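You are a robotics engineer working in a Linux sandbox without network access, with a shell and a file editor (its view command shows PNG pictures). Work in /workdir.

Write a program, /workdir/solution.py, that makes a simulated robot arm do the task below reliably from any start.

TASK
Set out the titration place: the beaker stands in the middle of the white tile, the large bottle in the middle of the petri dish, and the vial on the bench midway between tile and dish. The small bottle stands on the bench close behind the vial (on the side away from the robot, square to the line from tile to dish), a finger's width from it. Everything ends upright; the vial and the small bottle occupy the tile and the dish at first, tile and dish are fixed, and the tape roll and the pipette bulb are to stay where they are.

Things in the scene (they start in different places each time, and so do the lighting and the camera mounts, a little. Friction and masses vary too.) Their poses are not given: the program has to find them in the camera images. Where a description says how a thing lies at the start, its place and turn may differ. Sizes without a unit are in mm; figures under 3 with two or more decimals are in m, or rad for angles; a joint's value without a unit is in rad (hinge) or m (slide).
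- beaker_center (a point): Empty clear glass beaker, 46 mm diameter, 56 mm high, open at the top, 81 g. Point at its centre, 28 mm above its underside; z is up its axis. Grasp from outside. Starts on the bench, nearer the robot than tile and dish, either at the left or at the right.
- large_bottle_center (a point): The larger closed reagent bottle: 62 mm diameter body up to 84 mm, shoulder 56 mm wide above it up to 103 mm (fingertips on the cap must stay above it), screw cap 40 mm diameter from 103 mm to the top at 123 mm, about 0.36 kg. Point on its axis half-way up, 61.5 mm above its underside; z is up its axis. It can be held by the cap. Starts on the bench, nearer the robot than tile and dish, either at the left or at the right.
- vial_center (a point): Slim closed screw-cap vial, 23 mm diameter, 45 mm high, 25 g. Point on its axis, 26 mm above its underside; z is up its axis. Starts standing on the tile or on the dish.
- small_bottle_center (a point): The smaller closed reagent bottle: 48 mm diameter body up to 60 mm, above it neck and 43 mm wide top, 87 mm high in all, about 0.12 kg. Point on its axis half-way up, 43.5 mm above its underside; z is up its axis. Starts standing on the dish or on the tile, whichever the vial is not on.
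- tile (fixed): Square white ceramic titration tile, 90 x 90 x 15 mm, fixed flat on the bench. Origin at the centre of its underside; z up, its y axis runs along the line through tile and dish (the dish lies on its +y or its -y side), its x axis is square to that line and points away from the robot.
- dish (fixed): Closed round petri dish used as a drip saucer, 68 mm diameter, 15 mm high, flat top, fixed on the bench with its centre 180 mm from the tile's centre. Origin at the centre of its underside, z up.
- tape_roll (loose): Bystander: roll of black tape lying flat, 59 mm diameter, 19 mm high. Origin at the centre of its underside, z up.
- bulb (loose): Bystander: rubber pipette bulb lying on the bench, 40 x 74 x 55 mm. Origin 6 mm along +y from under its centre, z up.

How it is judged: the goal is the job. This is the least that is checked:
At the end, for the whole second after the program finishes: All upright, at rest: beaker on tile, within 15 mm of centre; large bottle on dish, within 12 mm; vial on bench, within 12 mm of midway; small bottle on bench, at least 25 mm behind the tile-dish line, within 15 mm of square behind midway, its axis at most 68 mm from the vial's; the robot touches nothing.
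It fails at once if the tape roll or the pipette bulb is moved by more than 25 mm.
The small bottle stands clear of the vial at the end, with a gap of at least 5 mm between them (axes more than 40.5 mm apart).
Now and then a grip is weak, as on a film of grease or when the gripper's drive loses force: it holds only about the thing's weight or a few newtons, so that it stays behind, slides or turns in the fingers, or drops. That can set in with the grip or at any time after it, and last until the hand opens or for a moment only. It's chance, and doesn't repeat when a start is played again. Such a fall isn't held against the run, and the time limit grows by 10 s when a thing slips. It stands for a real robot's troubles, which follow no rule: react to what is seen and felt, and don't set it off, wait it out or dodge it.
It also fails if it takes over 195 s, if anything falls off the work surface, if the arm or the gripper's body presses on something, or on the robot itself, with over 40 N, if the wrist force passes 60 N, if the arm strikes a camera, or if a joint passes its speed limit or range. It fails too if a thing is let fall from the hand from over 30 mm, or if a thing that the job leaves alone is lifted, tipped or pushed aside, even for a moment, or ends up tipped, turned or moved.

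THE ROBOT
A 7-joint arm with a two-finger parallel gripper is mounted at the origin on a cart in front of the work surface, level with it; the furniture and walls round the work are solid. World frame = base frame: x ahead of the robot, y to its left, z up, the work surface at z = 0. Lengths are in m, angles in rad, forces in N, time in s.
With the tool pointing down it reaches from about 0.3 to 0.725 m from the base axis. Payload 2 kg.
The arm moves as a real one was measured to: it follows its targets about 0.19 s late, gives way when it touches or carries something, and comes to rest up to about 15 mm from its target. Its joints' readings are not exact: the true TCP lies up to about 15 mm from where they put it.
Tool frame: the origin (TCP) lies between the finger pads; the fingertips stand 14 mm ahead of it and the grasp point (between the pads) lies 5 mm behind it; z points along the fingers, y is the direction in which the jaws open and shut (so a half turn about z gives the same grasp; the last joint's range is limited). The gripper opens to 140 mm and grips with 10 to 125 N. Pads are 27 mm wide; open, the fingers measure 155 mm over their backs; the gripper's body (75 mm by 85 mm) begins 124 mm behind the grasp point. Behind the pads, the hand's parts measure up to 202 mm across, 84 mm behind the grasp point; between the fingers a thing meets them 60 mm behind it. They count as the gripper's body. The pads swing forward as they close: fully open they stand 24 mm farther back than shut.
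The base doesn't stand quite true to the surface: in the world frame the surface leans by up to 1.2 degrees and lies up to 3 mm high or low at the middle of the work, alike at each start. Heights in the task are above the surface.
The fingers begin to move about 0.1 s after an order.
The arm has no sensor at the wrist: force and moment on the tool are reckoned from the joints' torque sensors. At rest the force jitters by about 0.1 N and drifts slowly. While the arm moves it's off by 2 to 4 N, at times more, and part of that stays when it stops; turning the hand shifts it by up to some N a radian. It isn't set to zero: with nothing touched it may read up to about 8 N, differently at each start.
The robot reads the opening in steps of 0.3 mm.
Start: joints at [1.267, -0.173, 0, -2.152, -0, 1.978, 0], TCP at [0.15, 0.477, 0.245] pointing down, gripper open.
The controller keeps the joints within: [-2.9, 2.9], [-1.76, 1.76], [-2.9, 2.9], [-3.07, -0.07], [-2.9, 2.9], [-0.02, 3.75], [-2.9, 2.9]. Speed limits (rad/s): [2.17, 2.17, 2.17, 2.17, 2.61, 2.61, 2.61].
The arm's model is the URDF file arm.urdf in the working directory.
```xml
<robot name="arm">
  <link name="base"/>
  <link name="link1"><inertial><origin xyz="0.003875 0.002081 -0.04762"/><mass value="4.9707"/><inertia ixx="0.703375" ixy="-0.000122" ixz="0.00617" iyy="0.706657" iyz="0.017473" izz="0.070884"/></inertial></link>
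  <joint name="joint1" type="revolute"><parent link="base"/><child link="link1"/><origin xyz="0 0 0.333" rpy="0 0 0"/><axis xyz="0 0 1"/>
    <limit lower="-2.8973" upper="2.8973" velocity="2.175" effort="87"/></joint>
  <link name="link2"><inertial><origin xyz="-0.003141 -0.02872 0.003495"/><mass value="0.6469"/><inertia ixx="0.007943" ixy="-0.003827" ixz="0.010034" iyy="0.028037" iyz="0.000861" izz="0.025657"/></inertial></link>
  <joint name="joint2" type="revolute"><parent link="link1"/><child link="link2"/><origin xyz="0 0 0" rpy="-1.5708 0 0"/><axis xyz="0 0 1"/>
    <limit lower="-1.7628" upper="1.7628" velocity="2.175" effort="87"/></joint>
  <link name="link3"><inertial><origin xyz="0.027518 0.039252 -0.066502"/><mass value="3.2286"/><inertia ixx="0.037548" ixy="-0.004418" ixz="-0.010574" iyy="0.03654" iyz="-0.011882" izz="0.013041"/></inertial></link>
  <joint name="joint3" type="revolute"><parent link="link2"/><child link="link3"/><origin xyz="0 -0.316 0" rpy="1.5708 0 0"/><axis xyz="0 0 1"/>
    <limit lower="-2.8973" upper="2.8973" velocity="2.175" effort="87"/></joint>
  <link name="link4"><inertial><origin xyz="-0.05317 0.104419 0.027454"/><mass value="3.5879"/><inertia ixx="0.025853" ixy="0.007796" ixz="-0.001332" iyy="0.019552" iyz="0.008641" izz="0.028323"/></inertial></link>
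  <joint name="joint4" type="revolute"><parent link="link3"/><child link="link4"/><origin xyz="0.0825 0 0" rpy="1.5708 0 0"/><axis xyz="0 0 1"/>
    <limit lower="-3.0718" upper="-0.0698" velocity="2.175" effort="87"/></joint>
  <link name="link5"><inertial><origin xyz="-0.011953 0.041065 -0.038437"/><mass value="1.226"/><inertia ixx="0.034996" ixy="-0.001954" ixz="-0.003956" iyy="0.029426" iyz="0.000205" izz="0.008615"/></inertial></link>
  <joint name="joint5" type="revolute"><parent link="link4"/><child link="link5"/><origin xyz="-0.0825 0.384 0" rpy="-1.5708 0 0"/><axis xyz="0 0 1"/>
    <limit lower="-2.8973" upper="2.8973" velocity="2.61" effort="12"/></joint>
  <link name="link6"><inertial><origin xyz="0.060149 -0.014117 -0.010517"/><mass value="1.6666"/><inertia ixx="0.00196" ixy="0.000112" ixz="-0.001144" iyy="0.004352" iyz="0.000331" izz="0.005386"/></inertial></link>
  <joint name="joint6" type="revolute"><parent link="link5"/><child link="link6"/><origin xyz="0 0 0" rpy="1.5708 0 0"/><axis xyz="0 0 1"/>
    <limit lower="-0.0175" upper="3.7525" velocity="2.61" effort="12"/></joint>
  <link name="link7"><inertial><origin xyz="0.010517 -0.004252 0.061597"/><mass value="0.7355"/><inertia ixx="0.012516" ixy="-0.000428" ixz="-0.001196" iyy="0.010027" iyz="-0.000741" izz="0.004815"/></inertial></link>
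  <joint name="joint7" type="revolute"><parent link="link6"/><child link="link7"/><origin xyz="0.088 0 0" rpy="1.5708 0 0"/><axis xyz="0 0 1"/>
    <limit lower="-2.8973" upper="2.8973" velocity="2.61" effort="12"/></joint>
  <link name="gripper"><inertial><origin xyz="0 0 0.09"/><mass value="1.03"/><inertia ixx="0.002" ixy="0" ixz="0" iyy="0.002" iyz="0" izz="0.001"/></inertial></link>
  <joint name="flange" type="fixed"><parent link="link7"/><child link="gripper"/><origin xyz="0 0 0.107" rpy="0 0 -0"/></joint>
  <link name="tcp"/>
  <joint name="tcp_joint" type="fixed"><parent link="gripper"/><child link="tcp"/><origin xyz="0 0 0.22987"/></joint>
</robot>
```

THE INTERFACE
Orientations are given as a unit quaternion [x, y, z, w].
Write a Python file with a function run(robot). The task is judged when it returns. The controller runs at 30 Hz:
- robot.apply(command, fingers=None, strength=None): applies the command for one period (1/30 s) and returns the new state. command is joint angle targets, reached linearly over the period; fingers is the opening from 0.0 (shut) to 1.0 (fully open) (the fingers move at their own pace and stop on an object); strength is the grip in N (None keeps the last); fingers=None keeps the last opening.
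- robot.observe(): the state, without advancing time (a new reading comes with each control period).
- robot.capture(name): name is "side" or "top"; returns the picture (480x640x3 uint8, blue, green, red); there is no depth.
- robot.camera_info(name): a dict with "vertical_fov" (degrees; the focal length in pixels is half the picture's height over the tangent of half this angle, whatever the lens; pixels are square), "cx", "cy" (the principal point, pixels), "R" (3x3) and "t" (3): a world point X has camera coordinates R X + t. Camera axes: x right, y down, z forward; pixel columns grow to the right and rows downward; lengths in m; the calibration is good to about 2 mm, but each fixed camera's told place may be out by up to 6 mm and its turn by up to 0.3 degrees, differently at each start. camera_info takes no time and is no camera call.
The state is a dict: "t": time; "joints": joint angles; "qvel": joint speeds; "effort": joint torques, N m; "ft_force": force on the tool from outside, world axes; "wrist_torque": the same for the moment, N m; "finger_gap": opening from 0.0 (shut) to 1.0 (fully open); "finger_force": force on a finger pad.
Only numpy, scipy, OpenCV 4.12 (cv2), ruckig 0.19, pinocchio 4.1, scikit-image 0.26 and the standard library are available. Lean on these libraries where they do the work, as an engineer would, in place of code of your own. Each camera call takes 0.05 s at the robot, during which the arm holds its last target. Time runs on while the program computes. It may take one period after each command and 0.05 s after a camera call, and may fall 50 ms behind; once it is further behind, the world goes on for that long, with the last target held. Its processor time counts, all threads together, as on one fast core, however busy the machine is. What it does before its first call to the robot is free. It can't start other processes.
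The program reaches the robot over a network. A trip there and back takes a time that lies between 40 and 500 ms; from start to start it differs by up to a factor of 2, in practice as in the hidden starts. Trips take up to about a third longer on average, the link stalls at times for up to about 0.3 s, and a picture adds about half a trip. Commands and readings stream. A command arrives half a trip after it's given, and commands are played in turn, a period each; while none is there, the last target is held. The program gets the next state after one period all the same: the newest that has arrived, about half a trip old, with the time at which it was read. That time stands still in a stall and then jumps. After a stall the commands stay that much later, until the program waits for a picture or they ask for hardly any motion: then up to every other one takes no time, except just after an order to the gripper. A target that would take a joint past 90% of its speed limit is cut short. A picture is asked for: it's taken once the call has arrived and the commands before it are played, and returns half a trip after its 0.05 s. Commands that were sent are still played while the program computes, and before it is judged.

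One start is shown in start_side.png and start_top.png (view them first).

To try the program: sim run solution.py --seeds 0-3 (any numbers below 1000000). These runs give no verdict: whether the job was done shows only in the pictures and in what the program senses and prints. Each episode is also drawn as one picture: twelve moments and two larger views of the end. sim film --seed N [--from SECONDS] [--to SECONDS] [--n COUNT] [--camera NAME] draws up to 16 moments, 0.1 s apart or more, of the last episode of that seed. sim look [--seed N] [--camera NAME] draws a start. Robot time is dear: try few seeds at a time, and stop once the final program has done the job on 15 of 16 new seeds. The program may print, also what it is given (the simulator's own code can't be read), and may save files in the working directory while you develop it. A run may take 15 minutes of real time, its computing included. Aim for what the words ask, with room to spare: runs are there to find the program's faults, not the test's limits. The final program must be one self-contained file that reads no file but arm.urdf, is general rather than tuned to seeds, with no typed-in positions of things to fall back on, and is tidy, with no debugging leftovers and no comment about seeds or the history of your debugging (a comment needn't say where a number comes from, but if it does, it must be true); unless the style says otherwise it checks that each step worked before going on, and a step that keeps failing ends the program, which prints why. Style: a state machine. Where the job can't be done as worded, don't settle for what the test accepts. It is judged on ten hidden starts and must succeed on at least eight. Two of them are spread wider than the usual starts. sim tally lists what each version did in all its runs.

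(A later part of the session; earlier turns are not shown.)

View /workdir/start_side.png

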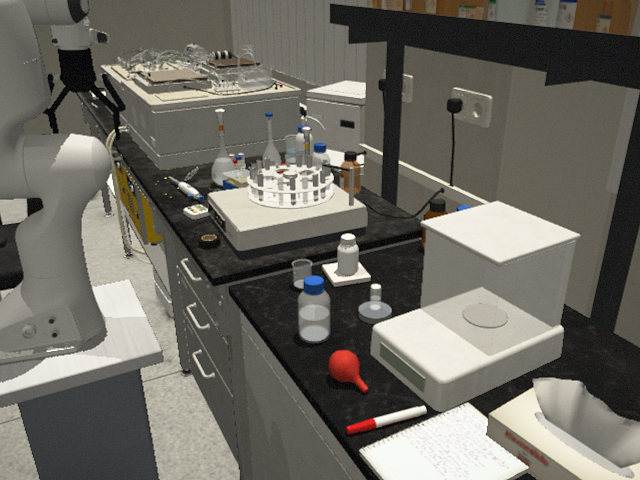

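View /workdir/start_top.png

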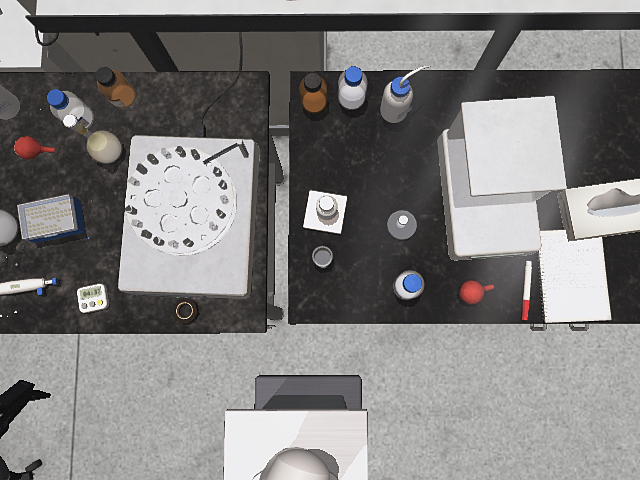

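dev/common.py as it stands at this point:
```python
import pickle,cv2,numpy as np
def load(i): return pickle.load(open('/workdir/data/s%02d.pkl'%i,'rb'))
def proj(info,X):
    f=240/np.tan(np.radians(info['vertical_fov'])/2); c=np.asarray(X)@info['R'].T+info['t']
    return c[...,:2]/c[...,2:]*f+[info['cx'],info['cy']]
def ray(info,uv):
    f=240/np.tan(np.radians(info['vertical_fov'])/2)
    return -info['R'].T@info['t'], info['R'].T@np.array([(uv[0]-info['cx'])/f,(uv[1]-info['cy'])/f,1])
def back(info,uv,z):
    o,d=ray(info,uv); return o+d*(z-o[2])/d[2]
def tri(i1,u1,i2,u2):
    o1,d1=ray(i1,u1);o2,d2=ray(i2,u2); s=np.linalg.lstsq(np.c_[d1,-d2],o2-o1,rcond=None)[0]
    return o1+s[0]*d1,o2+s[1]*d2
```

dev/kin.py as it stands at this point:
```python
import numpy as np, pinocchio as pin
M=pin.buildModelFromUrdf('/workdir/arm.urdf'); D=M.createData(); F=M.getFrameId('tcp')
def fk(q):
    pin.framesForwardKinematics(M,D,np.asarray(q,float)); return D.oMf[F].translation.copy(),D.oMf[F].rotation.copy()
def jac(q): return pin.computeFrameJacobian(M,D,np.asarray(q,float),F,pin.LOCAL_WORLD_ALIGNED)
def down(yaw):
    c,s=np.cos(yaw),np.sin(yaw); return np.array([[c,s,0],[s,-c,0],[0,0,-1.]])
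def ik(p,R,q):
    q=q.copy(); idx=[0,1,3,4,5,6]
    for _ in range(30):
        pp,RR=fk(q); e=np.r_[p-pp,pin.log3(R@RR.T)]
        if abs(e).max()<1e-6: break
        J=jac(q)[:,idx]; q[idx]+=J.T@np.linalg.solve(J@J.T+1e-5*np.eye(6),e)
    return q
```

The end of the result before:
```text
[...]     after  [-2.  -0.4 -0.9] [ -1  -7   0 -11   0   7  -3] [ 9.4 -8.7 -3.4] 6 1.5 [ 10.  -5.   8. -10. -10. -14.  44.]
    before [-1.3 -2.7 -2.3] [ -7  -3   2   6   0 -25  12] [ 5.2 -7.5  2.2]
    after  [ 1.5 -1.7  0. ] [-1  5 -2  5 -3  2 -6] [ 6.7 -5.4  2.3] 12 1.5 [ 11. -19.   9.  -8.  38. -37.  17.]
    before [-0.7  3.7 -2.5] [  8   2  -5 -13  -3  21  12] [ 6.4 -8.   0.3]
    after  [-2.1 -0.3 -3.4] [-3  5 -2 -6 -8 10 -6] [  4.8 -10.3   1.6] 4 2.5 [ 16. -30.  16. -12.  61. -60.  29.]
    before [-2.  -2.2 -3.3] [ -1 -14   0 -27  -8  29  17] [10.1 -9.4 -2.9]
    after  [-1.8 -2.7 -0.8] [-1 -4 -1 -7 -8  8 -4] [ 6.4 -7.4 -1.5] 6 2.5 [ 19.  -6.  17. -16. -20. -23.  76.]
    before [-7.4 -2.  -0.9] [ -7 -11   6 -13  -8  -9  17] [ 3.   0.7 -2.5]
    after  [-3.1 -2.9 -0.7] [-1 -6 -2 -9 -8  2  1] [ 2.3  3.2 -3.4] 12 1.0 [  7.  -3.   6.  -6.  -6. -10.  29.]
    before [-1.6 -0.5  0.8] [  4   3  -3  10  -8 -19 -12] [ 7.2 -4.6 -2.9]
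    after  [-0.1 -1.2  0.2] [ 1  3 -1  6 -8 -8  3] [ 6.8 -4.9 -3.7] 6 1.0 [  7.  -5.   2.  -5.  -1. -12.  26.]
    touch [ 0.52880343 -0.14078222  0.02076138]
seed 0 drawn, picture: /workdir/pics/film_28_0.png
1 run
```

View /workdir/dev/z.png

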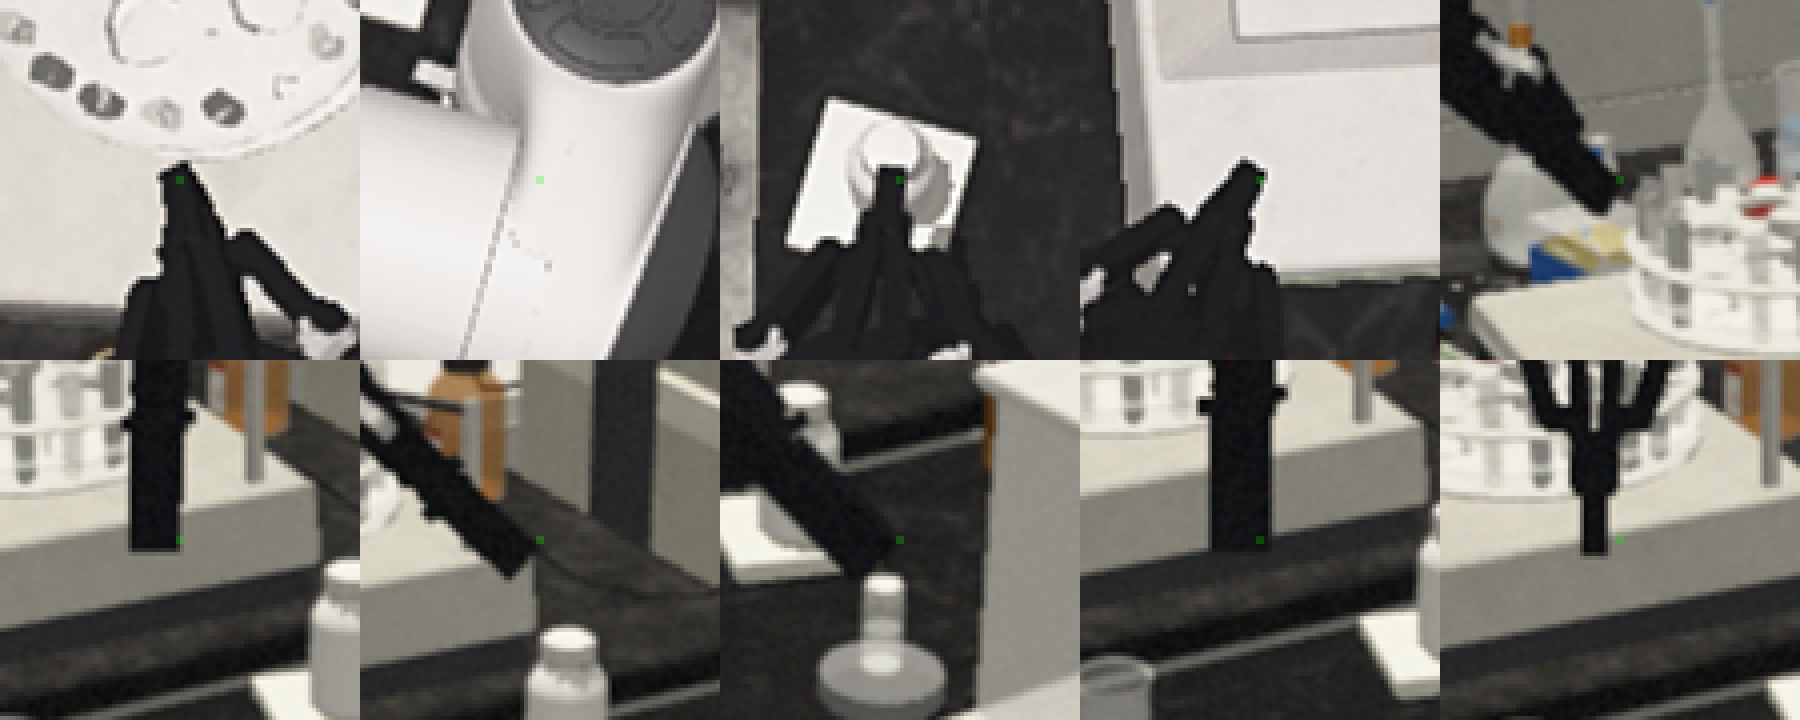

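```bash
cd /workdir/dev; cat > vis.py <<'E'
import numpy as np, cv2
from common import *
ANG=np.linspace(0,2*np.pi,32,endpoint=False)
def rings(xy,rs,z0=0):
    return np.vstack([np.c_[xy[0]+r*np.cos(ANG),xy[1]+r*np.sin(ANG),np.full(32,z+z0)] for r,z in rs])
def outline(px,n=40):
    h=cv2.convexHull(px.astype(np.float32))[:,0]; h=np.vstack([h,h[:1]])
    e=np.diff(h,axis=0); L=np.linalg.norm(e,axis=1); s=np.r_[0,np.cumsum(L)]
    u=(np.arange(n)+.5)/n*s[-1]; k=np.searchsorted(s,u)-1
    t=e[k]/L[k,None]
    return h[k]+t*(u-s[k])[:,None], np.c_[-t[:,1],t[:,0]]
def score(img,pts,nrm,shifts,soft,d=.8):
    def samp(p):
        m=(shifts[:,None]+p).astype(np.float32); return cv2.remap(img,m,None,cv2.INTER_LINEAR,borderMode=cv2.BORDER_REPLICATE)
    c=samp(pts+d*nrm)-samp(pts-d*nrm)
    return (c/(abs(c)+soft)).mean(1)
def grid(r,s):
    a=np.arange(-r,r+s/2,s); return np.stack(np.meshgrid(a,a),-1).reshape(-1,2)
def match(img,px,r,soft=15):
    pts,nrm=outline(px); g=grid(r,.75); sc=score(img,pts,nrm,g,soft); b=g[sc.argmax()]
    g=b+grid(.8,.1); sc=score(img,pts,nrm,g,soft); return g[sc.argmax()],sc.max()
def gray(im): return cv2.cvtColor(im,cv2.COLOR_BGR2GRAY).astype(np.float32)
def blue(im): return im[...,0].astype(np.float32)-im[...,2]
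def find(img,I,shape,z,cands,soft=15):
    xy=cands.mean(0); pts,nrm=outline(proj(I,shape(xy)))
    P=lambda c:proj(I,np.c_[np.atleast_2d(c),np.full(len(np.atleast_2d(c)),z)])
    sc=score(img,pts,nrm,P(cands)-P(xy),soft); xy=cands[sc.argmax()]
    sh,s=match(img,proj(I,shape(xy)),3,soft)
    xy=back(I,P(xy)[0]+sh,z)[:2]
    far=np.linalg.norm(cands-xy,axis=1)>.01
    return xy,s,(sc[far].max() if far.any() else 0)
def square(xy,a):
    k=a+np.pi/4+np.arange(4)*np.pi/2; return np.c_[xy[0]+.0636*np.cos(k),xy[1]+.0636*np.sin(k),np.full(4,.015)]
def region(x0,x1,y0,y1,s): return np.stack(np.meshgrid(np.arange(x0,x1,s),np.arange(y0,y1,s)),-1).reshape(-1,2)
def disc(c,r,s=.0015):
    g=grid(r,s); return c+g[np.linalg.norm(g,axis=1)<=r]
if __name__=='__main__':
  import time
  out=[];res=[]
  for i in range(24):
    d=load(i);I=d['top_info'];g=gray(d['top']);t0=time.time()
    best=max(((find(g,I,lambda xy:square(xy,a),.015,region(.48,.78,-.32,.03,.003),60),a) for a in np.radians(np.arange(-40,46,8))),key=lambda b:b[0][1])
    best=max(((find(g,I,lambda xy:square(xy,a),.015,best[0][0][None],60),a) for a in best[1]+np.radians(np.arange(-5,5.1,1))),key=lambda b:b[0][1])
    tile,a=best[0][0],best[1]; ax=np.array([-np.sin(a),np.cos(a)])
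    dish=max((find(g,I,lambda xy:rings(xy,[(.034,0),(.034,.015)]),.015,disc(tile+s*.18*ax,.012),30) for s in (1,-1)),key=lambda b:b[1])
    big=find(blue(d['top']),I,lambda xy:rings(xy,[(.02,.103),(.02,.123)]),.123,region(.33,.7,-.36,.03,.002),30)
    c=region(.33,.7,-.36,.03,.002)
    for p,r in ((tile,.06),(dish[0],.05),(big[0],.05)): c=c[np.linalg.norm(c-p,axis=1)>r]
    bk=find(g,I,lambda xy:rings(xy,[(.023,0),(.0255,.056)]),.056,c[::1],30) if len(c)<32000 else find(g,I,lambda xy:rings(xy,[(.023,0),(.0255,.056)]),.056,c[:32000],30)
    V=[find(g,I,lambda xy:rings(xy,[(.010,.065)]),.065,disc(p,.03),15) for p in (tile,dish[0])]
    B=[find(g,I,lambda xy:rings(xy,[(.015,.102)]),.102,disc(p,.03),15) for p in (tile,dish[0])]
    k=int(V[1][1]+B[0][1]>V[0][1]+B[1][1]); v,b=V[k],B[1-k]
    print(i,'%.2fs tile %.2f dish %.2f d=%.1f da=%.1f big %.2f/%.2f bk %.2f/%.2f  k=%d vial %.2f/%.2f (other %.2f) small %.2f/%.2f (other %.2f)'%(time.time()-t0,best[0][1],dish[1],1e3*np.linalg.norm(tile-dish[0]),1e3*(dish[0]-tile)@[np.cos(a),np.sin(a)],*big[1:],*bk[1:],k,*v[1:],V[1-k][1],*b[1:],B[k][1]),((v[0]-(tile,dish[0])[k])*1e3).round(),((b[0]-(tile,dish[0])[1-k])*1e3).round())
    sh=[square(tile,a),rings(dish[0],[(.034,0),(.034,.015)]),rings(big[0],[(.02,.103),(.02,.123)]),rings(bk[0],[(.023,0),(.0255,.056)]),rings(v[0],[(.01,.065)]),rings(b[0],[(.015,.102)])]
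    im=cv2.resize(d['top'][130:330,270:470],None,fx=3,fy=3,interpolation=cv2.INTER_CUBIC)
    for s in sh:
        for p in outline(proj(I,s))[0]: cv2.circle(im,tuple((((p-[270,130])+.5)*3-.5).round().astype(int)),0,(0,0,255),-1)
    out.append(im); res.append(dict(tile=tile,a=a,dish=dish[0],big=big[0],bk=bk[0],v=v[0],b=b[0]))
  pickle.dump(res,open('res.pkl','wb'))
  cv2.imwrite('z.png',np.vstack([np.hstack([out[j] for j in r]) for r in ((1,3,8),(19,20,23))]))
E
sed -i 's/region(.33,.7,-.36,.03,.002)/region(.33,.7,-.36,.03,.0022)/g' vis.py; python3 vis.py
```

View /workdir/dev/z.png

```text
0 0.33s tile 0.76 dish 0.76 d=180.5 da=2.8 big 0.72/0.13 bk 0.35/0.23  k=1 vial 0.87/0.55 (other 0.37) small 0.76/0.36 (other 0.49) [-0.  2.] [ 2. -6.]
1 0.36s tile 0.77 dish 0.79 d=179.0 da=0.5 big 0.68/0.17 bk 0.38/0.30  k=0 vial 0.47/0.36 (other 0.47) small 0.80/0.44 (other 0.43) [ 8. -9.] [-1. -4.]
2 0.34s tile 0.77 dish 0.77 d=180.7 da=0.4 big 0.68/0.14 bk 0.39/0.22  k=0 vial 0.54/0.33 (other 0.44) small 0.85/0.41 (other 0.50) [ 6. 12.] [-3.  2.]
3 0.34s tile 0.76 dish 0.64 d=182.9 da=2.1 big 0.70/0.13 bk 0.37/0.20  k=0 vial 0.49/0.27 (other 0.40) small 0.88/0.41 (other 0.44) [-6. 10.] [-0. -1.]
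4 0.31s tile 0.76 dish 0.61 d=180.6 da=2.2 big 0.66/0.18 bk 0.38/0.20  k=0 vial 0.67/0.28 (other 0.45) small 0.84/0.38 (other 0.43) [-15. -13.] [ 1. -1.]
5 0.31s tile 0.77 dish 0.73 d=180.0 da=2.0 big 0.68/0.21 bk 0.33/0.23  k=1 vial 0.89/0.51 (other 0.41) small 0.83/0.41 (other 0.52) [ 4. -2.] [-4.  1.]
6 0.30s tile 0.76 dish 0.72 d=181.4 da=1.6 big 0.68/0.12 bk 0.37/0.20  k=1 vial 0.89/0.49 (other 0.42) small 0.81/0.39 (other 0.47) [ 0. -3.] [-6.  6.]
7 0.33s tile 0.77 dish 0.74 d=181.1 da=2.7 big 0.69/0.12 bk 0.36/0.24  k=1 vial 0.89/0.51 (other 0.45) small 0.85/0.42 (other 0.46) [ 1. -0.] [-4.  0.]
8 0.32s tile 0.77 dish 0.74 d=183.1 da=3.3 big 0.71/0.19 bk 0.37/0.35  k=0 vial 0.63/0.36 (other 0.48) small 0.86/0.38 (other 0.47) [ 12. -15.] [-7.  1.]
9 0.32s tile 0.77 dish 0.76 d=181.8 da=0.5 big 0.67/0.15 bk 0.41/0.20  k=0 vial 0.64/0.33 (other 0.42) small 0.86/0.35 (other 0.44) [ 7. 18.] [-6. -0.]
10 0.30s tile 0.76 dish 0.73 d=180.3 da=2.5 big 0.66/0.15 bk 0.33/0.28  k=1 vial 0.86/0.61 (other 0.38) small 0.84/0.42 (other 0.45) [-0. -6.] [0. 3.]
11 0.32s tile 0.75 dish 0.61 d=180.9 da=3.4 big 0.71/0.12 bk 0.39/0.23  k=0 vial 0.33/0.29 (other 0.50) small 0.85/0.34 (other 0.43) [-17. -15.] [2. 0.]
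12 0.33s tile 0.77 dish 0.75 d=180.6 da=3.6 big 0.67/0.13 bk 0.36/0.25  k=0 vial 0.56/0.28 (other 0.47) small 0.83/0.36 (other 0.48) [ 1. 15.] [3. 3.]
13 0.34s tile 0.76 dish 0.75 d=180.2 da=1.9 big 0.68/0.16 bk 0.33/0.22  k=1 vial 0.85/0.35 (other 0.45) small 0.84/0.43 (other 0.47) [8. 1.] [1. 1.]
14 0.32s tile 0.77 dish 0.76 d=181.2 da=0.5 big 0.71/0.14 bk 0.37/0.30  k=1 vial 0.86/0.55 (other 0.47) small 0.85/0.44 (other 0.45) [4. 6.] [0. 3.]
15 0.30s tile 0.76 dish 0.73 d=180.8 da=-0.3 big 0.67/0.13 bk 0.33/0.23  k=0 vial 0.67/0.29 (other 0.44) small 0.83/0.39 (other 0.46) [3. 4.] [-1.  5.]
16 0.31s tile 0.77 dish 0.75 d=180.8 da=1.2 big 0.69/0.14 bk 0.37/0.22  k=1 vial 0.89/0.57 (other 0.37) small 0.76/0.43 (other 0.45) [-6.  4.] [-4.  3.]
17 0.31s tile 0.74 dish 0.71 d=180.7 da=0.5 big 0.64/0.18 bk 0.36/0.23  k=1 vial 0.89/0.49 (other 0.39) small 0.83/0.39 (other 0.48) [ 1. -5.] [-3.  1.]
18 0.31s tile 0.77 dish 0.76 d=180.0 da=-0.2 big 0.70/0.13 bk 0.34/0.33  k=1 vial 0.85/0.58 (other 0.40) small 0.85/0.42 (other 0.45) [-2. -3.] [4. 2.]
19 0.30s tile 0.74 dish 0.75 d=179.7 da=1.0 big 0.67/0.16 bk 0.32/0.29  k=0 vial 0.53/0.34 (other 0.48) small 0.85/0.41 (other 0.42) [ 3. -2.] [-2.  5.]
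20 0.28s tile 0.76 dish 0.72 d=181.5 da=0.7 big 0.72/0.09 bk 0.38/0.21  k=1 vial 0.86/0.51 (other 0.59) small 0.70/0.31 (other 0.48) [ 1. -0.] [-2. -3.]
21 0.29s tile 0.75 dish 0.63 d=182.0 da=2.5 big 0.70/0.14 bk 0.35/0.27  k=0 vial 0.66/0.28 (other 0.44) small 0.85/0.35 (other 0.42) [-5. -3.] [1. 2.]
22 0.31s tile 0.77 dish 0.75 d=181.6 da=0.6 big 0.71/0.16 bk 0.36/0.32  k=1 vial 0.88/0.53 (other 0.40) small 0.81/0.37 (other 0.50) [5. 5.] [-1. -2.]
23 0.30s tile 0.77 dish 0.77 d=181.0 da=3.3 big 0.72/0.15 bk 0.36/0.26  k=0 vial 0.59/0.37 (other 0.49) small 0.81/0.39 (other 0.39) [ 4. 11.] [-1. -1.]
```

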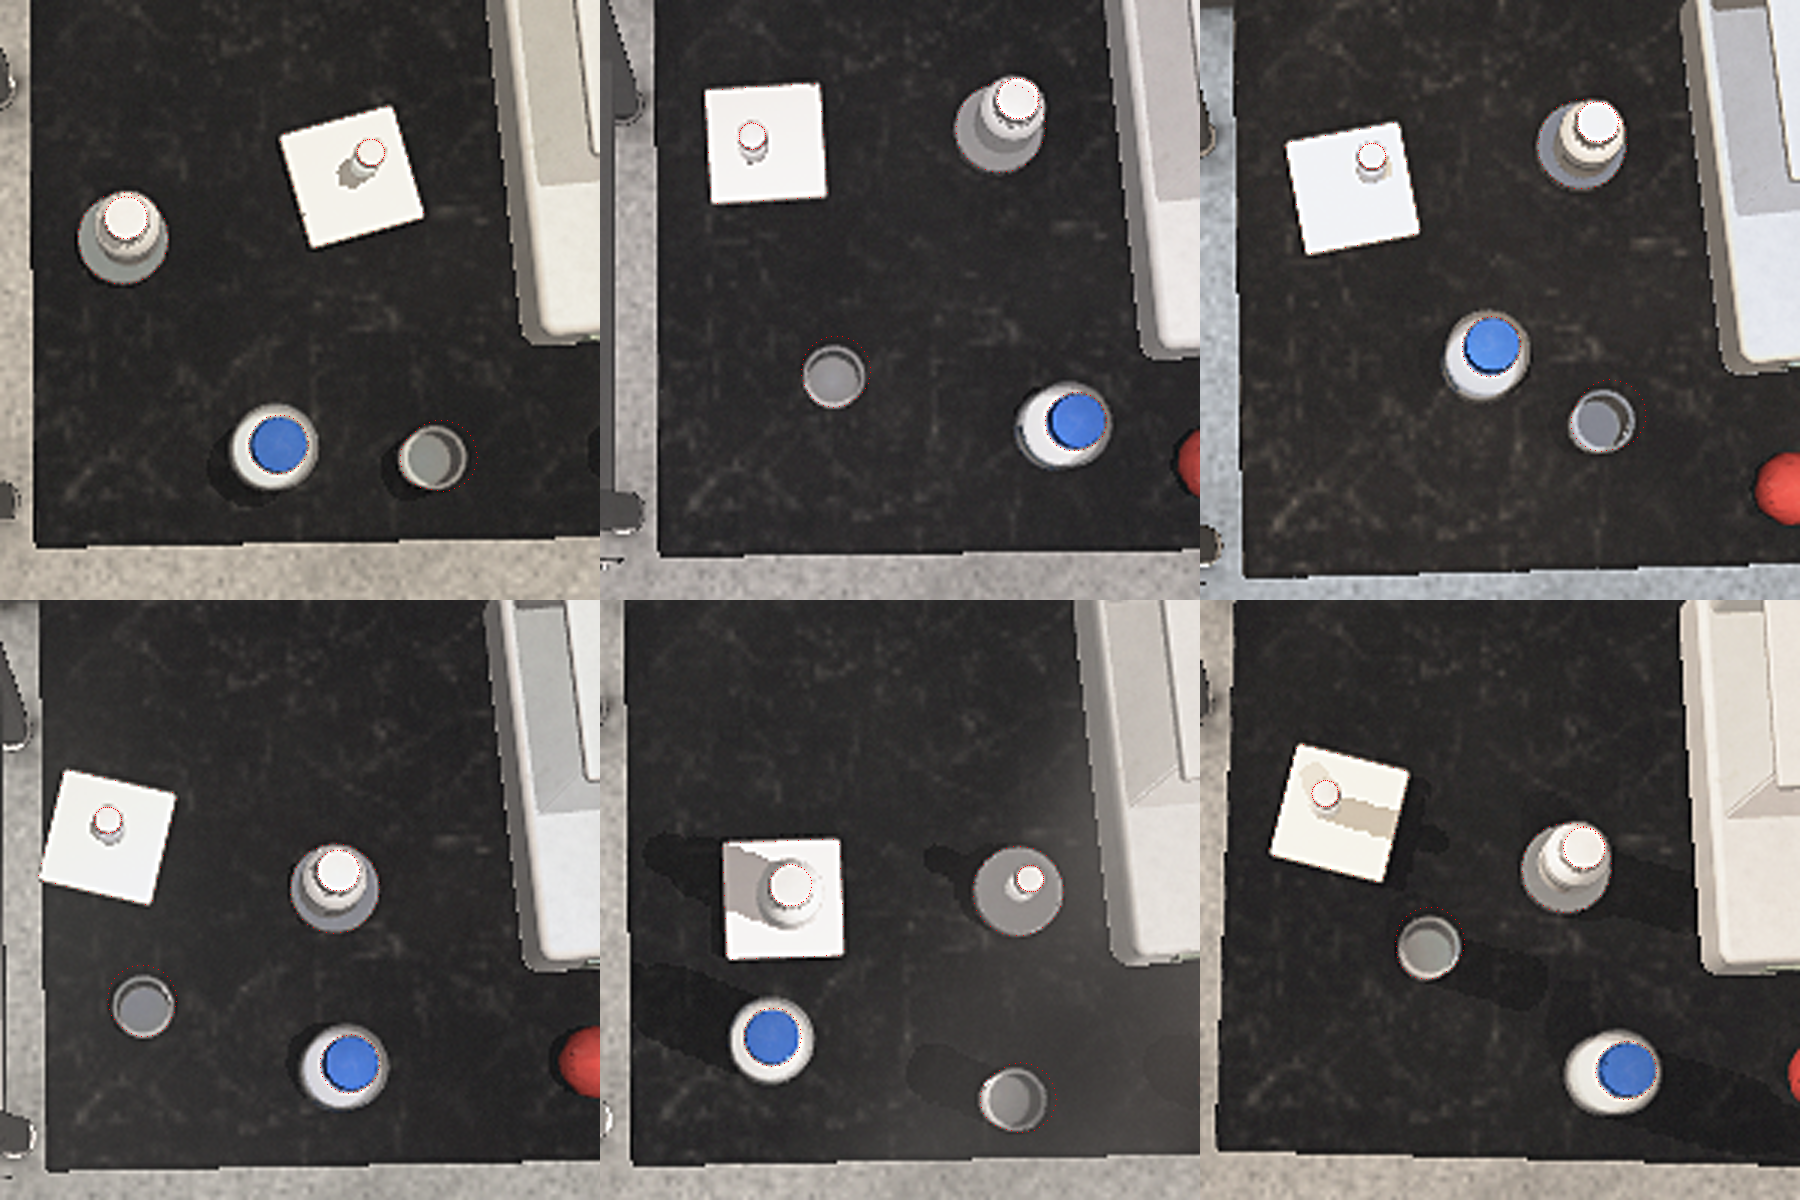

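```bash
cd /workdir/dev; cat > fit.py <<'E'
from vis import *
res=pickle.load(open('res.pkl','rb')); Ds=[load(i) for i in range(24)]
res[11]['v']=res[11]['tile']+[0,0]
def sweep(name,key,ch,mk,z,rs,soft,rad=.006,sel=lambda r:True):
    for r in rs:
        S=np.array([find(ch(d['top']),d['top_info'],lambda xy:rings(xy,mk(r)),z,disc(R[key],rad,.001),soft)[1:] for d,R in zip(Ds,res) if sel(R)])
        print(name,r,soft,'mean %.2f min %.2f minmargin %.2f'%(S[:,0].mean(),S[:,0].min(),(S[:,0]-S[:,1]).min()))
sweep('bk','bk',gray,lambda r:[(r-.002,0),(r,.056)],.056,(.022,.023,.0235,.024,.025),30)
sweep('big','big',blue,lambda r:[(r,.103),(r,.123)],.123,(.018,.019,.02),30)
sweep('small','b',gray,lambda r:[(r,.102)],.102,(.014,.0145,.015,.0155,.016),15)
sweep('dish','dish',gray,lambda r:[(r,0),(r,.015)],.015,(.032,.033,.034),30)
for soft in (4,8,15): sweep('vial','v',gray,lambda r:[(r,.065)],.065,(.009,.0095,.01,.0105),soft,.03,lambda R:np.linalg.norm(R['v']-R['tile'])<.04)
# heights by triangulation
out=[]
for d,R in zip(Ds,res):
    I=d['side_info'];g=gray(d['side']);row=[]
    for key,img,rs,z in (('big',blue(d['side']),[(.019,.103),(.019,.123)],.113),('v',g,[(.0105,.05),(.0105,.065)],.06),('b',g,[(.0155,.102),(.0155,.085)],.095),('tile',g,None,.015),('bk',g,[(.022,0),(.0235,.056)],.03)):
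        sh=rings(R[key],rs) if rs else np.vstack([square(R['tile'],R['a']),square(R['tile'],R['a'])-[0,0,.015]])
        pts,nrm=outline(proj(I,sh))
        if key in('v','b'): k=nrm[:,1]>-.3; pts,nrm=pts[k],nrm[k]
        G=grid(9,.25); sc=score(img,pts,nrm,G,30); s=G[sc.argmax()]
        X=np.r_[R[key],z]; a,b=tri(d['top_info'],proj(d['top_info'],X),I,proj(I,X)+s)
        row.append([*R[key],(a[2]-z)*1e3,s[0],sc.max()])
    out.append(row); print(np.array(row)[:,2:].round(1).tolist())
out=np.array(out); np.save('h.npy',out)
A=[];y=[]
for i in range(24):
    for k in range(5):
        if out[i,k,4]>.45 and abs(out[i,k,3]-out[i,0,3])<2.5 and abs(out[i,k,2]-out[i,0,2])<10:
            A.append(np.r_[np.eye(24)[i],np.eye(5)[k][1:],out[i,k,:2]-[.55,-.14]]);y.append(out[i,k,2])
x,r,_,_=np.linalg.lstsq(np.array(A),y,rcond=None); print(x[:24].mean(),x[:24].std(),x[24:].round(1),np.sqrt(r/len(y)),len(y))
E
python3 fit.py
```

```text
bk 0.022 30 mean 0.76 min 0.70 minmargin 0.63
bk 0.023 30 mean 0.76 min 0.71 minmargin 0.61
bk 0.0235 30 mean 0.73 min 0.68 minmargin 0.60
bk 0.024 30 mean 0.67 min 0.61 minmargin 0.53
bk 0.025 30 mean 0.42 min 0.34 minmargin 0.32
big 0.018 30 mean 0.78 min 0.73 minmargin 0.73
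big 0.019 30 mean 0.76 min 0.69 minmargin 0.69
big 0.02 30 mean 0.69 min 0.64 minmargin 0.64
small 0.014 15 mean 0.76 min 0.65 minmargin 0.65
small 0.0145 15 mean 0.81 min 0.69 minmargin 0.69
small 0.015 15 mean 0.83 min 0.70 minmargin 0.70
small 0.0155 15 mean 0.82 min 0.68 minmargin 0.68
small 0.016 15 mean 0.78 min 0.63 minmargin 0.63
dish 0.032 30 mean 0.64 min 0.50 minmargin 0.50
dish 0.033 30 mean 0.72 min 0.57 minmargin 0.57
dish 0.034 30 mean 0.73 min 0.61 minmargin 0.61
vial 0.009 4 mean 0.87 min 0.85 minmargin 0.26
vial 0.0095 4 mean 0.86 min 0.80 minmargin 0.24
vial 0.01 4 mean 0.76 min 0.61 minmargin 0.11
vial 0.0105 4 mean 0.54 min 0.32 minmargin 0.02
vial 0.009 8 mean 0.79 min 0.76 minmargin 0.20
vial 0.0095 8 mean 0.77 min 0.71 minmargin 0.19
vial 0.01 8 mean 0.67 min 0.54 minmargin 0.07
vial 0.0105 8 mean 0.50 min 0.29 minmargin 0.01
vial 0.009 15 mean 0.70 min 0.66 minmargin 0.14
vial 0.0095 15 mean 0.67 min 0.61 minmargin 0.13
vial 0.01 15 mean 0.58 min 0.46 minmargin 0.01
vial 0.0105 15 mean 0.45 min 0.26 minmargin 0.00
[[-2.3, -2.2, 0.7], [3.5, -3.5, 0.8], [3.4, -2.5, 0.7], [4.3, -2.8, 0.6], [2.1, -4.5, 0.6]]
[[-6.2, 5.5, 0.7], [-2.1, 6.0, 0.8], [-4.6, 5.2, 0.8], [-3.0, 5.5, 0.6], [-1.5, 4.0, 0.5]]
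[[5.5, -2.2, 0.7], [11.7, -2.2, 0.8], [7.6, -1.2, 0.5], [10.5, -2.0, 0.5], [8.3, -2.8, 0.5]]
[[0.5, 0.0, 0.7], [4.1, 0.0, 0.8], [4.6, -1.8, 0.5], [4.1, 0.2, 0.7], [3.6, -2.2, 0.4]]
[[-2.2, 1.8, 0.7], [3.6, 2.8, 0.7], [2.6, 1.8, 0.7], [2.0, 2.8, 0.6], [3.4, 0.0, 0.5]]
[[3.9, 0.0, 0.7], [12.1, -1.2, 0.8], [9.2, -0.5, 0.8], [20.2, -3.8, 0.4], [7.6, -3.0, 0.5]]
[[5.8, 0.5, 0.7], [11.6, -0.5, 0.8], [9.5, 0.8, 0.8], [10.8, 0.5, 0.7], [10.2, 0.5, 0.6]]
[[2.2, -3.2, 0.7], [8.3, -3.8, 0.8], [5.7, -2.8, 0.7], [8.1, -3.0, 0.6], [8.9, -5.8, 0.3]]
[[-3.0, 2.0, 0.7], [1.4, 2.0, 0.8], [1.6, 0.0, 0.6], [0.2, 2.0, 0.7], [8.1, -1.5, 0.4]]
[[-1.2, -5.8, 0.7], [5.4, -5.2, 0.7], [3.5, -6.0, 0.8], [4.2, -5.5, 0.7], [3.1, -8.5, 0.4]]
[[4.9, -1.2, 0.7], [10.6, -2.0, 0.8], [7.6, -1.2, 0.8], [9.3, -1.5, 0.6], [11.5, -2.8, 0.3]]
[[6.5, 3.8, 0.7], [13.9, -1.2, 0.8], [11.9, 2.0, 0.8], [9.0, 3.8, 0.4], [11.9, 0.8, 0.5]]
[[-1.0, -2.0, 0.7], [4.3, -2.5, 0.8], [2.3, -1.8, 0.6], [2.0, -1.5, 0.5], [3.8, -4.5, 0.4]]
[[-0.0, -1.8, 0.7], [4.3, -2.5, 0.8], [3.6, -1.8, 0.8], [3.9, -2.2, 0.6], [4.1, -3.2, 0.5]]
[[-6.2, 0.8, 0.7], [-0.1, 0.2, 0.8], [-3.5, 0.8, 0.7], [-1.8, 1.2, 0.6], [0.4, -1.5, 0.4]]
[[-2.7, 0.2, 0.7], [1.2, 0.2, 0.8], [-2.7, 1.0, 0.6], [-0.5, 1.0, 0.5], [2.0, -2.0, 0.3]]
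[[2.7, 1.5, 0.8], [8.5, 0.8, 0.8], [6.8, 1.2, 0.8], [8.7, 0.8, 0.4], [8.5, 0.2, 0.5]]
[[-4.6, 2.0, 0.7], [1.1, 1.5, 0.8], [-1.4, 1.5, 0.7], [0.1, 1.2, 0.6], [-0.3, -1.0, 0.6]]
[[1.2, -1.0, 0.7], [7.3, -1.5, 0.8], [8.4, -1.5, 0.8], [8.1, -1.2, 0.7], [6.0, -0.2, 0.6]]
[[-3.2, 0.2, 0.7], [2.6, 0.2, 0.8], [-1.7, 1.5, 0.6], [1.3, 0.2, 0.5], [0.5, -2.0, 0.4]]
[[-0.6, 0.0, 0.8], [6.3, -1.0, 0.8], [2.6, -0.2, 0.8], [5.3, -0.2, 0.6], [7.2, -1.5, 0.5]]
[[-9.6, -2.5, 0.8], [-3.8, -2.8, 0.8], [-5.5, -2.0, 0.7], [-5.1, -3.2, 0.6], [-2.9, -5.8, 0.6]]
[[4.4, -0.2, 0.7], [9.2, -1.2, 0.8], [7.5, -0.8, 0.7], [8.6, -0.8, 0.5], [9.8, -1.8, 0.4]]
[[0.9, -2.0, 0.7], [7.6, -2.8, 0.8], [4.8, -1.5, 0.6], [5.5, -2.0, 0.6], [4.6, -5.5, 0.3]]
0.8630561341568782 4.408652211095732 [ 4.1  2.1  3.1  4.8  9.3 -1.3] [0.77162686] 101
```

```bash
cd /workdir/dev; cat > cal.py <<'E'
from vis import *
from kin import *
from scipy.optimize import least_squares
from scipy.spatial.transform import Rotation as Rot
d=pickle.load(open('../data/exp2.pkl','rb')); R0=pickle.load(open('res.pkl','rb'))[0]
tips=[]
for k,P in enumerate(d['pics']):
  for n in('top','side'):
    if n not in P or (n=='top' and k==1): continue
    I=d[n+'_info'];p,R=fk(P['s']['joints'])
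    box=lambda L:np.array([[x,y,z] for x in(-.0135,.0135) for y in(-.0075,.0075) for z in(.014,.014-L)])@R.T+p
    pts,nrm=outline(proj(I,box(.06)),120); c=proj(I,p+R[:,2]*.014); ax=proj(I,p-R[:,2]*.012)-c
    keep=((pts-c)@ax<ax@ax)
    G=grid(16,.25); G1=grid(16,.75); img=-gray(P[n]); sc=score(img,pts[keep],nrm[keep],G1,30); b=G1[sc.argmax()]; G=b+grid(1,.1); s2=score(img,pts[keep],nrm[keep],G,30)
    print(k,n,G[s2.argmax()].round(1),s2.max().round(2),sc[np.linalg.norm(G1-b,axis=1)>4].max().round(2),keep.sum())
    tips.append((k,n,P['s']['joints'],c+G[s2.argmax()]))
links=[]
for key,img,rs,z in (('big',blue(d['bg']['side']),[(.0185,.101),(.0185,.121)],.121),('v',gray(d['bg']['side']),[(.0105,.05),(.0105,.066)],.066),('b',gray(d['bg']['side']),[(.0155,.102),(.0155,.085)],.102)):
    I=d['side_info'];pts,nrm=outline(proj(I,rings(R0[key],rs)))
    if key!='big': k=nrm[:,1]>-.3; pts,nrm=pts[k],nrm[k]
    G=grid(9,.25); s=G[score(img,pts,nrm,G,30).argmax()];X=np.r_[R0[key],z]
    links.append((X,proj(d['top_info'],X),proj(I,X)+s))
def cam(n,x):
    I=dict(d[n+'_info']);v=x[7:13] if n=='top' else x[13:19]; C=-I['R'].T@I['t']+v[3:]
    I['R']=Rot.from_rotvec(v[:3]).as_matrix()@I['R'];I['t']=-I['R']@C; return I
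sig=np.r_[[.006]*7,([.002]*3+[.003]*3)*2,.003]
def tip(q,x): p,R=fk(q+x[:7]); return p+R[:,2]*.014
def res(x,use):
    r=[(proj(cam(n,x),tip(q,x))-u)/.4 for k,n,q,u in tips if (k,n) in use]
    for X,ut,us in links: r.append((proj(cam('side',x),back(cam('top',x),ut,X[2]+x[19]))-us)/.7)
    return np.r_[np.concatenate(r),x/sig]
q0=np.array([0,-0.173,0,-2.152,0,1.978,0]);W=[ik(np.array(p),down(0),q0) for p in((.42,-.03,.06),(.42,-.28,.12),(.68,-.05,.06),(.66,-.24,.06))]
def out(x):
    o=[]
    for q in W:
        p=tip(q,x*0); X=back(cam('top',x),proj(d['top_info'],p),p[2]+x[19]); o.append(tip(q,x)-X)
    return np.concatenate(o)
for use in ([(k,n) for k,n,_,_ in tips if (k,n)!=(3,'side')],[(0,'top'),(1,'side')],[(2,'top'),(1,'side')],[(0,'top'),(1,'side'),(3,'top')],[(0,'top'),(1,'side'),(3,'top'),(4,'side')],[(2,'top'),(2,'side'),(4,'side'),(3,'top')]):
    s=least_squares(res,np.zeros(20),args=(use,),x_scale=sig);x=s.x
    C=np.linalg.inv(s.jac.T@s.jac);J=np.array([(out(x+e*1e-5)-out(x))/1e-5 for e in np.eye(20)]).T
    print(use,'\n res',s.fun[:-20].round(1),'\n x',(x/sig).round(1),'\n off',(out(x)*1e3).round(1),'\n sd ',(np.sqrt(np.diag(J@C@J.T))*1e3).round(1),'touch z',((tip(d['touch'],x)[2]-x[19])*1e3).round(1))
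E
python3 cal.py
```

```text
0 top [1.2 1.8] 0.87 0.49 55
0 side [-3.2  4.6] 0.7 0.5 55
1 side [-6.2  1.7] 0.76 0.61 55
2 top [-2.2  1.9] 0.79 0.44 56
2 side [-4.9  4.4] 0.61 0.5 55
3 top [-4.8  0.9] 0.87 0.42 56
3 side [-14.5  -4.8] 0.41 0.39 54
4 side [-5.2  0.7] 0.59 0.55 55
5 side [-5.9  1.6] 0.8 0.51 54
[(0, 'top'), (0, 'side'), (1, 'side'), (2, 'top'), (2, 'side'), (3, 'top'), (4, 'side'), (5, 'side')] 
 res [-0.2 -0.1 -0.1 -0.6  0.5 -0.2  0.2  1.   0.5 -1.   0.  -0.6 -0.3  0.8
 -0.3  0.7 -0.9 -1.   0.9  0.4 -0.3  0.9] 
 x [ 0.5  0.6  0.8 -1.3  1.7 -2.1 -0.   0.7 -0.   0.6 -0.6 -0.2 -0.3 -0.2
 -0.6 -0.3 -0.  -0.8 -0.1  0.2] 
 off [-5.8  6.  -5.9 -0.9 10.7 -6.5 -4.4  9.1 -7.2 -1.9 11.1 -7.3] 
 sd  [0.7 1.1 1.1 1.  1.1 1.1 0.9 1.6 1.3 1.1 1.5 1.4] touch z 0.5
[(0, 'top'), (1, 'side')] 
 res [-0.   0.3  0.7 -0.  -1.1 -0.8  1.   0.4 -0.4  0.7] 
 x [-0.1  0.3  0.1 -1.1  0.4 -1.2 -0.   0.1 -0.2  0.6 -0.1 -0.4  0.   0.4
 -1.1 -0.3  1.  -0.7 -0.  -0.1] 
 off [-6.5  2.5 -3.8 -4.9  5.9 -4.3 -5.9  2.5 -4.8 -5.5  4.3 -4.9] 
 sd  [1.1 2.  1.7 2.4 2.8 1.8 1.3 3.5 2.2 2.2 3.7 2.3] touch z 2.7
[(2, 'top'), (1, 'side')] 
 res [ 1.  -0.3 -0.1  0.7 -1.2 -0.8  0.8  0.5 -0.6  0.8] 
 x [ 0.3  0.3  0.3 -0.9  0.3 -1.3 -0.   0.2 -0.3  0.5 -0.2 -0.4 -0.2  0.2
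 -1.1 -0.4  1.  -0.5  0.1  0.3] 
 off [-5.3  4.4 -4.6 -2.9  7.2 -5.1 -4.3  5.5 -5.5 -3.2  6.8 -5.6] 
 sd  [1.1 1.9 1.6 1.7 2.3 1.7 1.2 2.5 2.  1.6 2.5 2.1] touch z 1.9
[(0, 'top'), (1, 'side'), (3, 'top')] 
 res [-0.3  0.4  0.7  0.   0.1  0.2 -1.3 -0.8  0.9  0.4 -0.4  0.6] 
 x [ 0.2  0.5  0.6 -1.4  0.4 -1.4  0.   0.4 -0.1  0.5 -0.6 -0.2  0.3  0.4
 -0.8 -0.4  0.6 -0.5 -0.1 -0.1] 
 off [-5.9  3.9 -4.8 -2.5  8.4 -5.5 -5.1  5.7 -6.2 -3.5  7.8 -6.3] 
 sd  [0.9 1.5 1.5 1.4 1.6 1.5 1.1 2.4 1.8 1.4 2.3 1.9] touch z 1.6
[(0, 'top'), (1, 'side'), (3, 'top'), (4, 'side')] 
 res [-0.2  0.4  0.9 -0.8  0.2 -0.  -0.4  0.7 -1.1 -0.9  1.   0.3 -0.3  0.7] 
 x [ 0.4  0.6  0.8 -1.4  1.  -1.2  0.   0.5 -0.   0.6 -0.6 -0.1  0.3  0.2
 -0.9 -0.3  0.4 -0.6 -0.3 -0.2] 
 off [-5.7  4.7 -4.7 -1.6  9.2 -5.4 -4.9  7.2 -6.2 -2.8  9.3 -6.3] 
 sd  [0.8 1.3 1.3 1.1 1.4 1.3 1.  2.  1.6 1.2 1.9 1.6] touch z 1.6
[(2, 'top'), (2, 'side'), (4, 'side'), (3, 'top')] 
 res [-0.1  0.7  0.6 -1.4  0.1 -0.4 -0.1  1.1 -0.9 -1.   1.   0.5 -0.3  0.9] 
 x [ 0.6  0.9  0.5 -1.   1.5 -1.8  0.   0.6 -0.2  0.6 -0.6 -0.3 -0.3 -0.2
 -0.8 -0.1  0.2 -0.8 -0.3  0.2] 
 off [-5.3  6.3 -6.  -1.  10.4 -6.7 -4.2  8.8 -7.8 -2.  10.6 -7.9] 
 sd  [1.  1.6 1.2 1.1 1.4 1.2 1.1 2.1 1.4 1.2 1.9 1.5] touch z 0.1
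```

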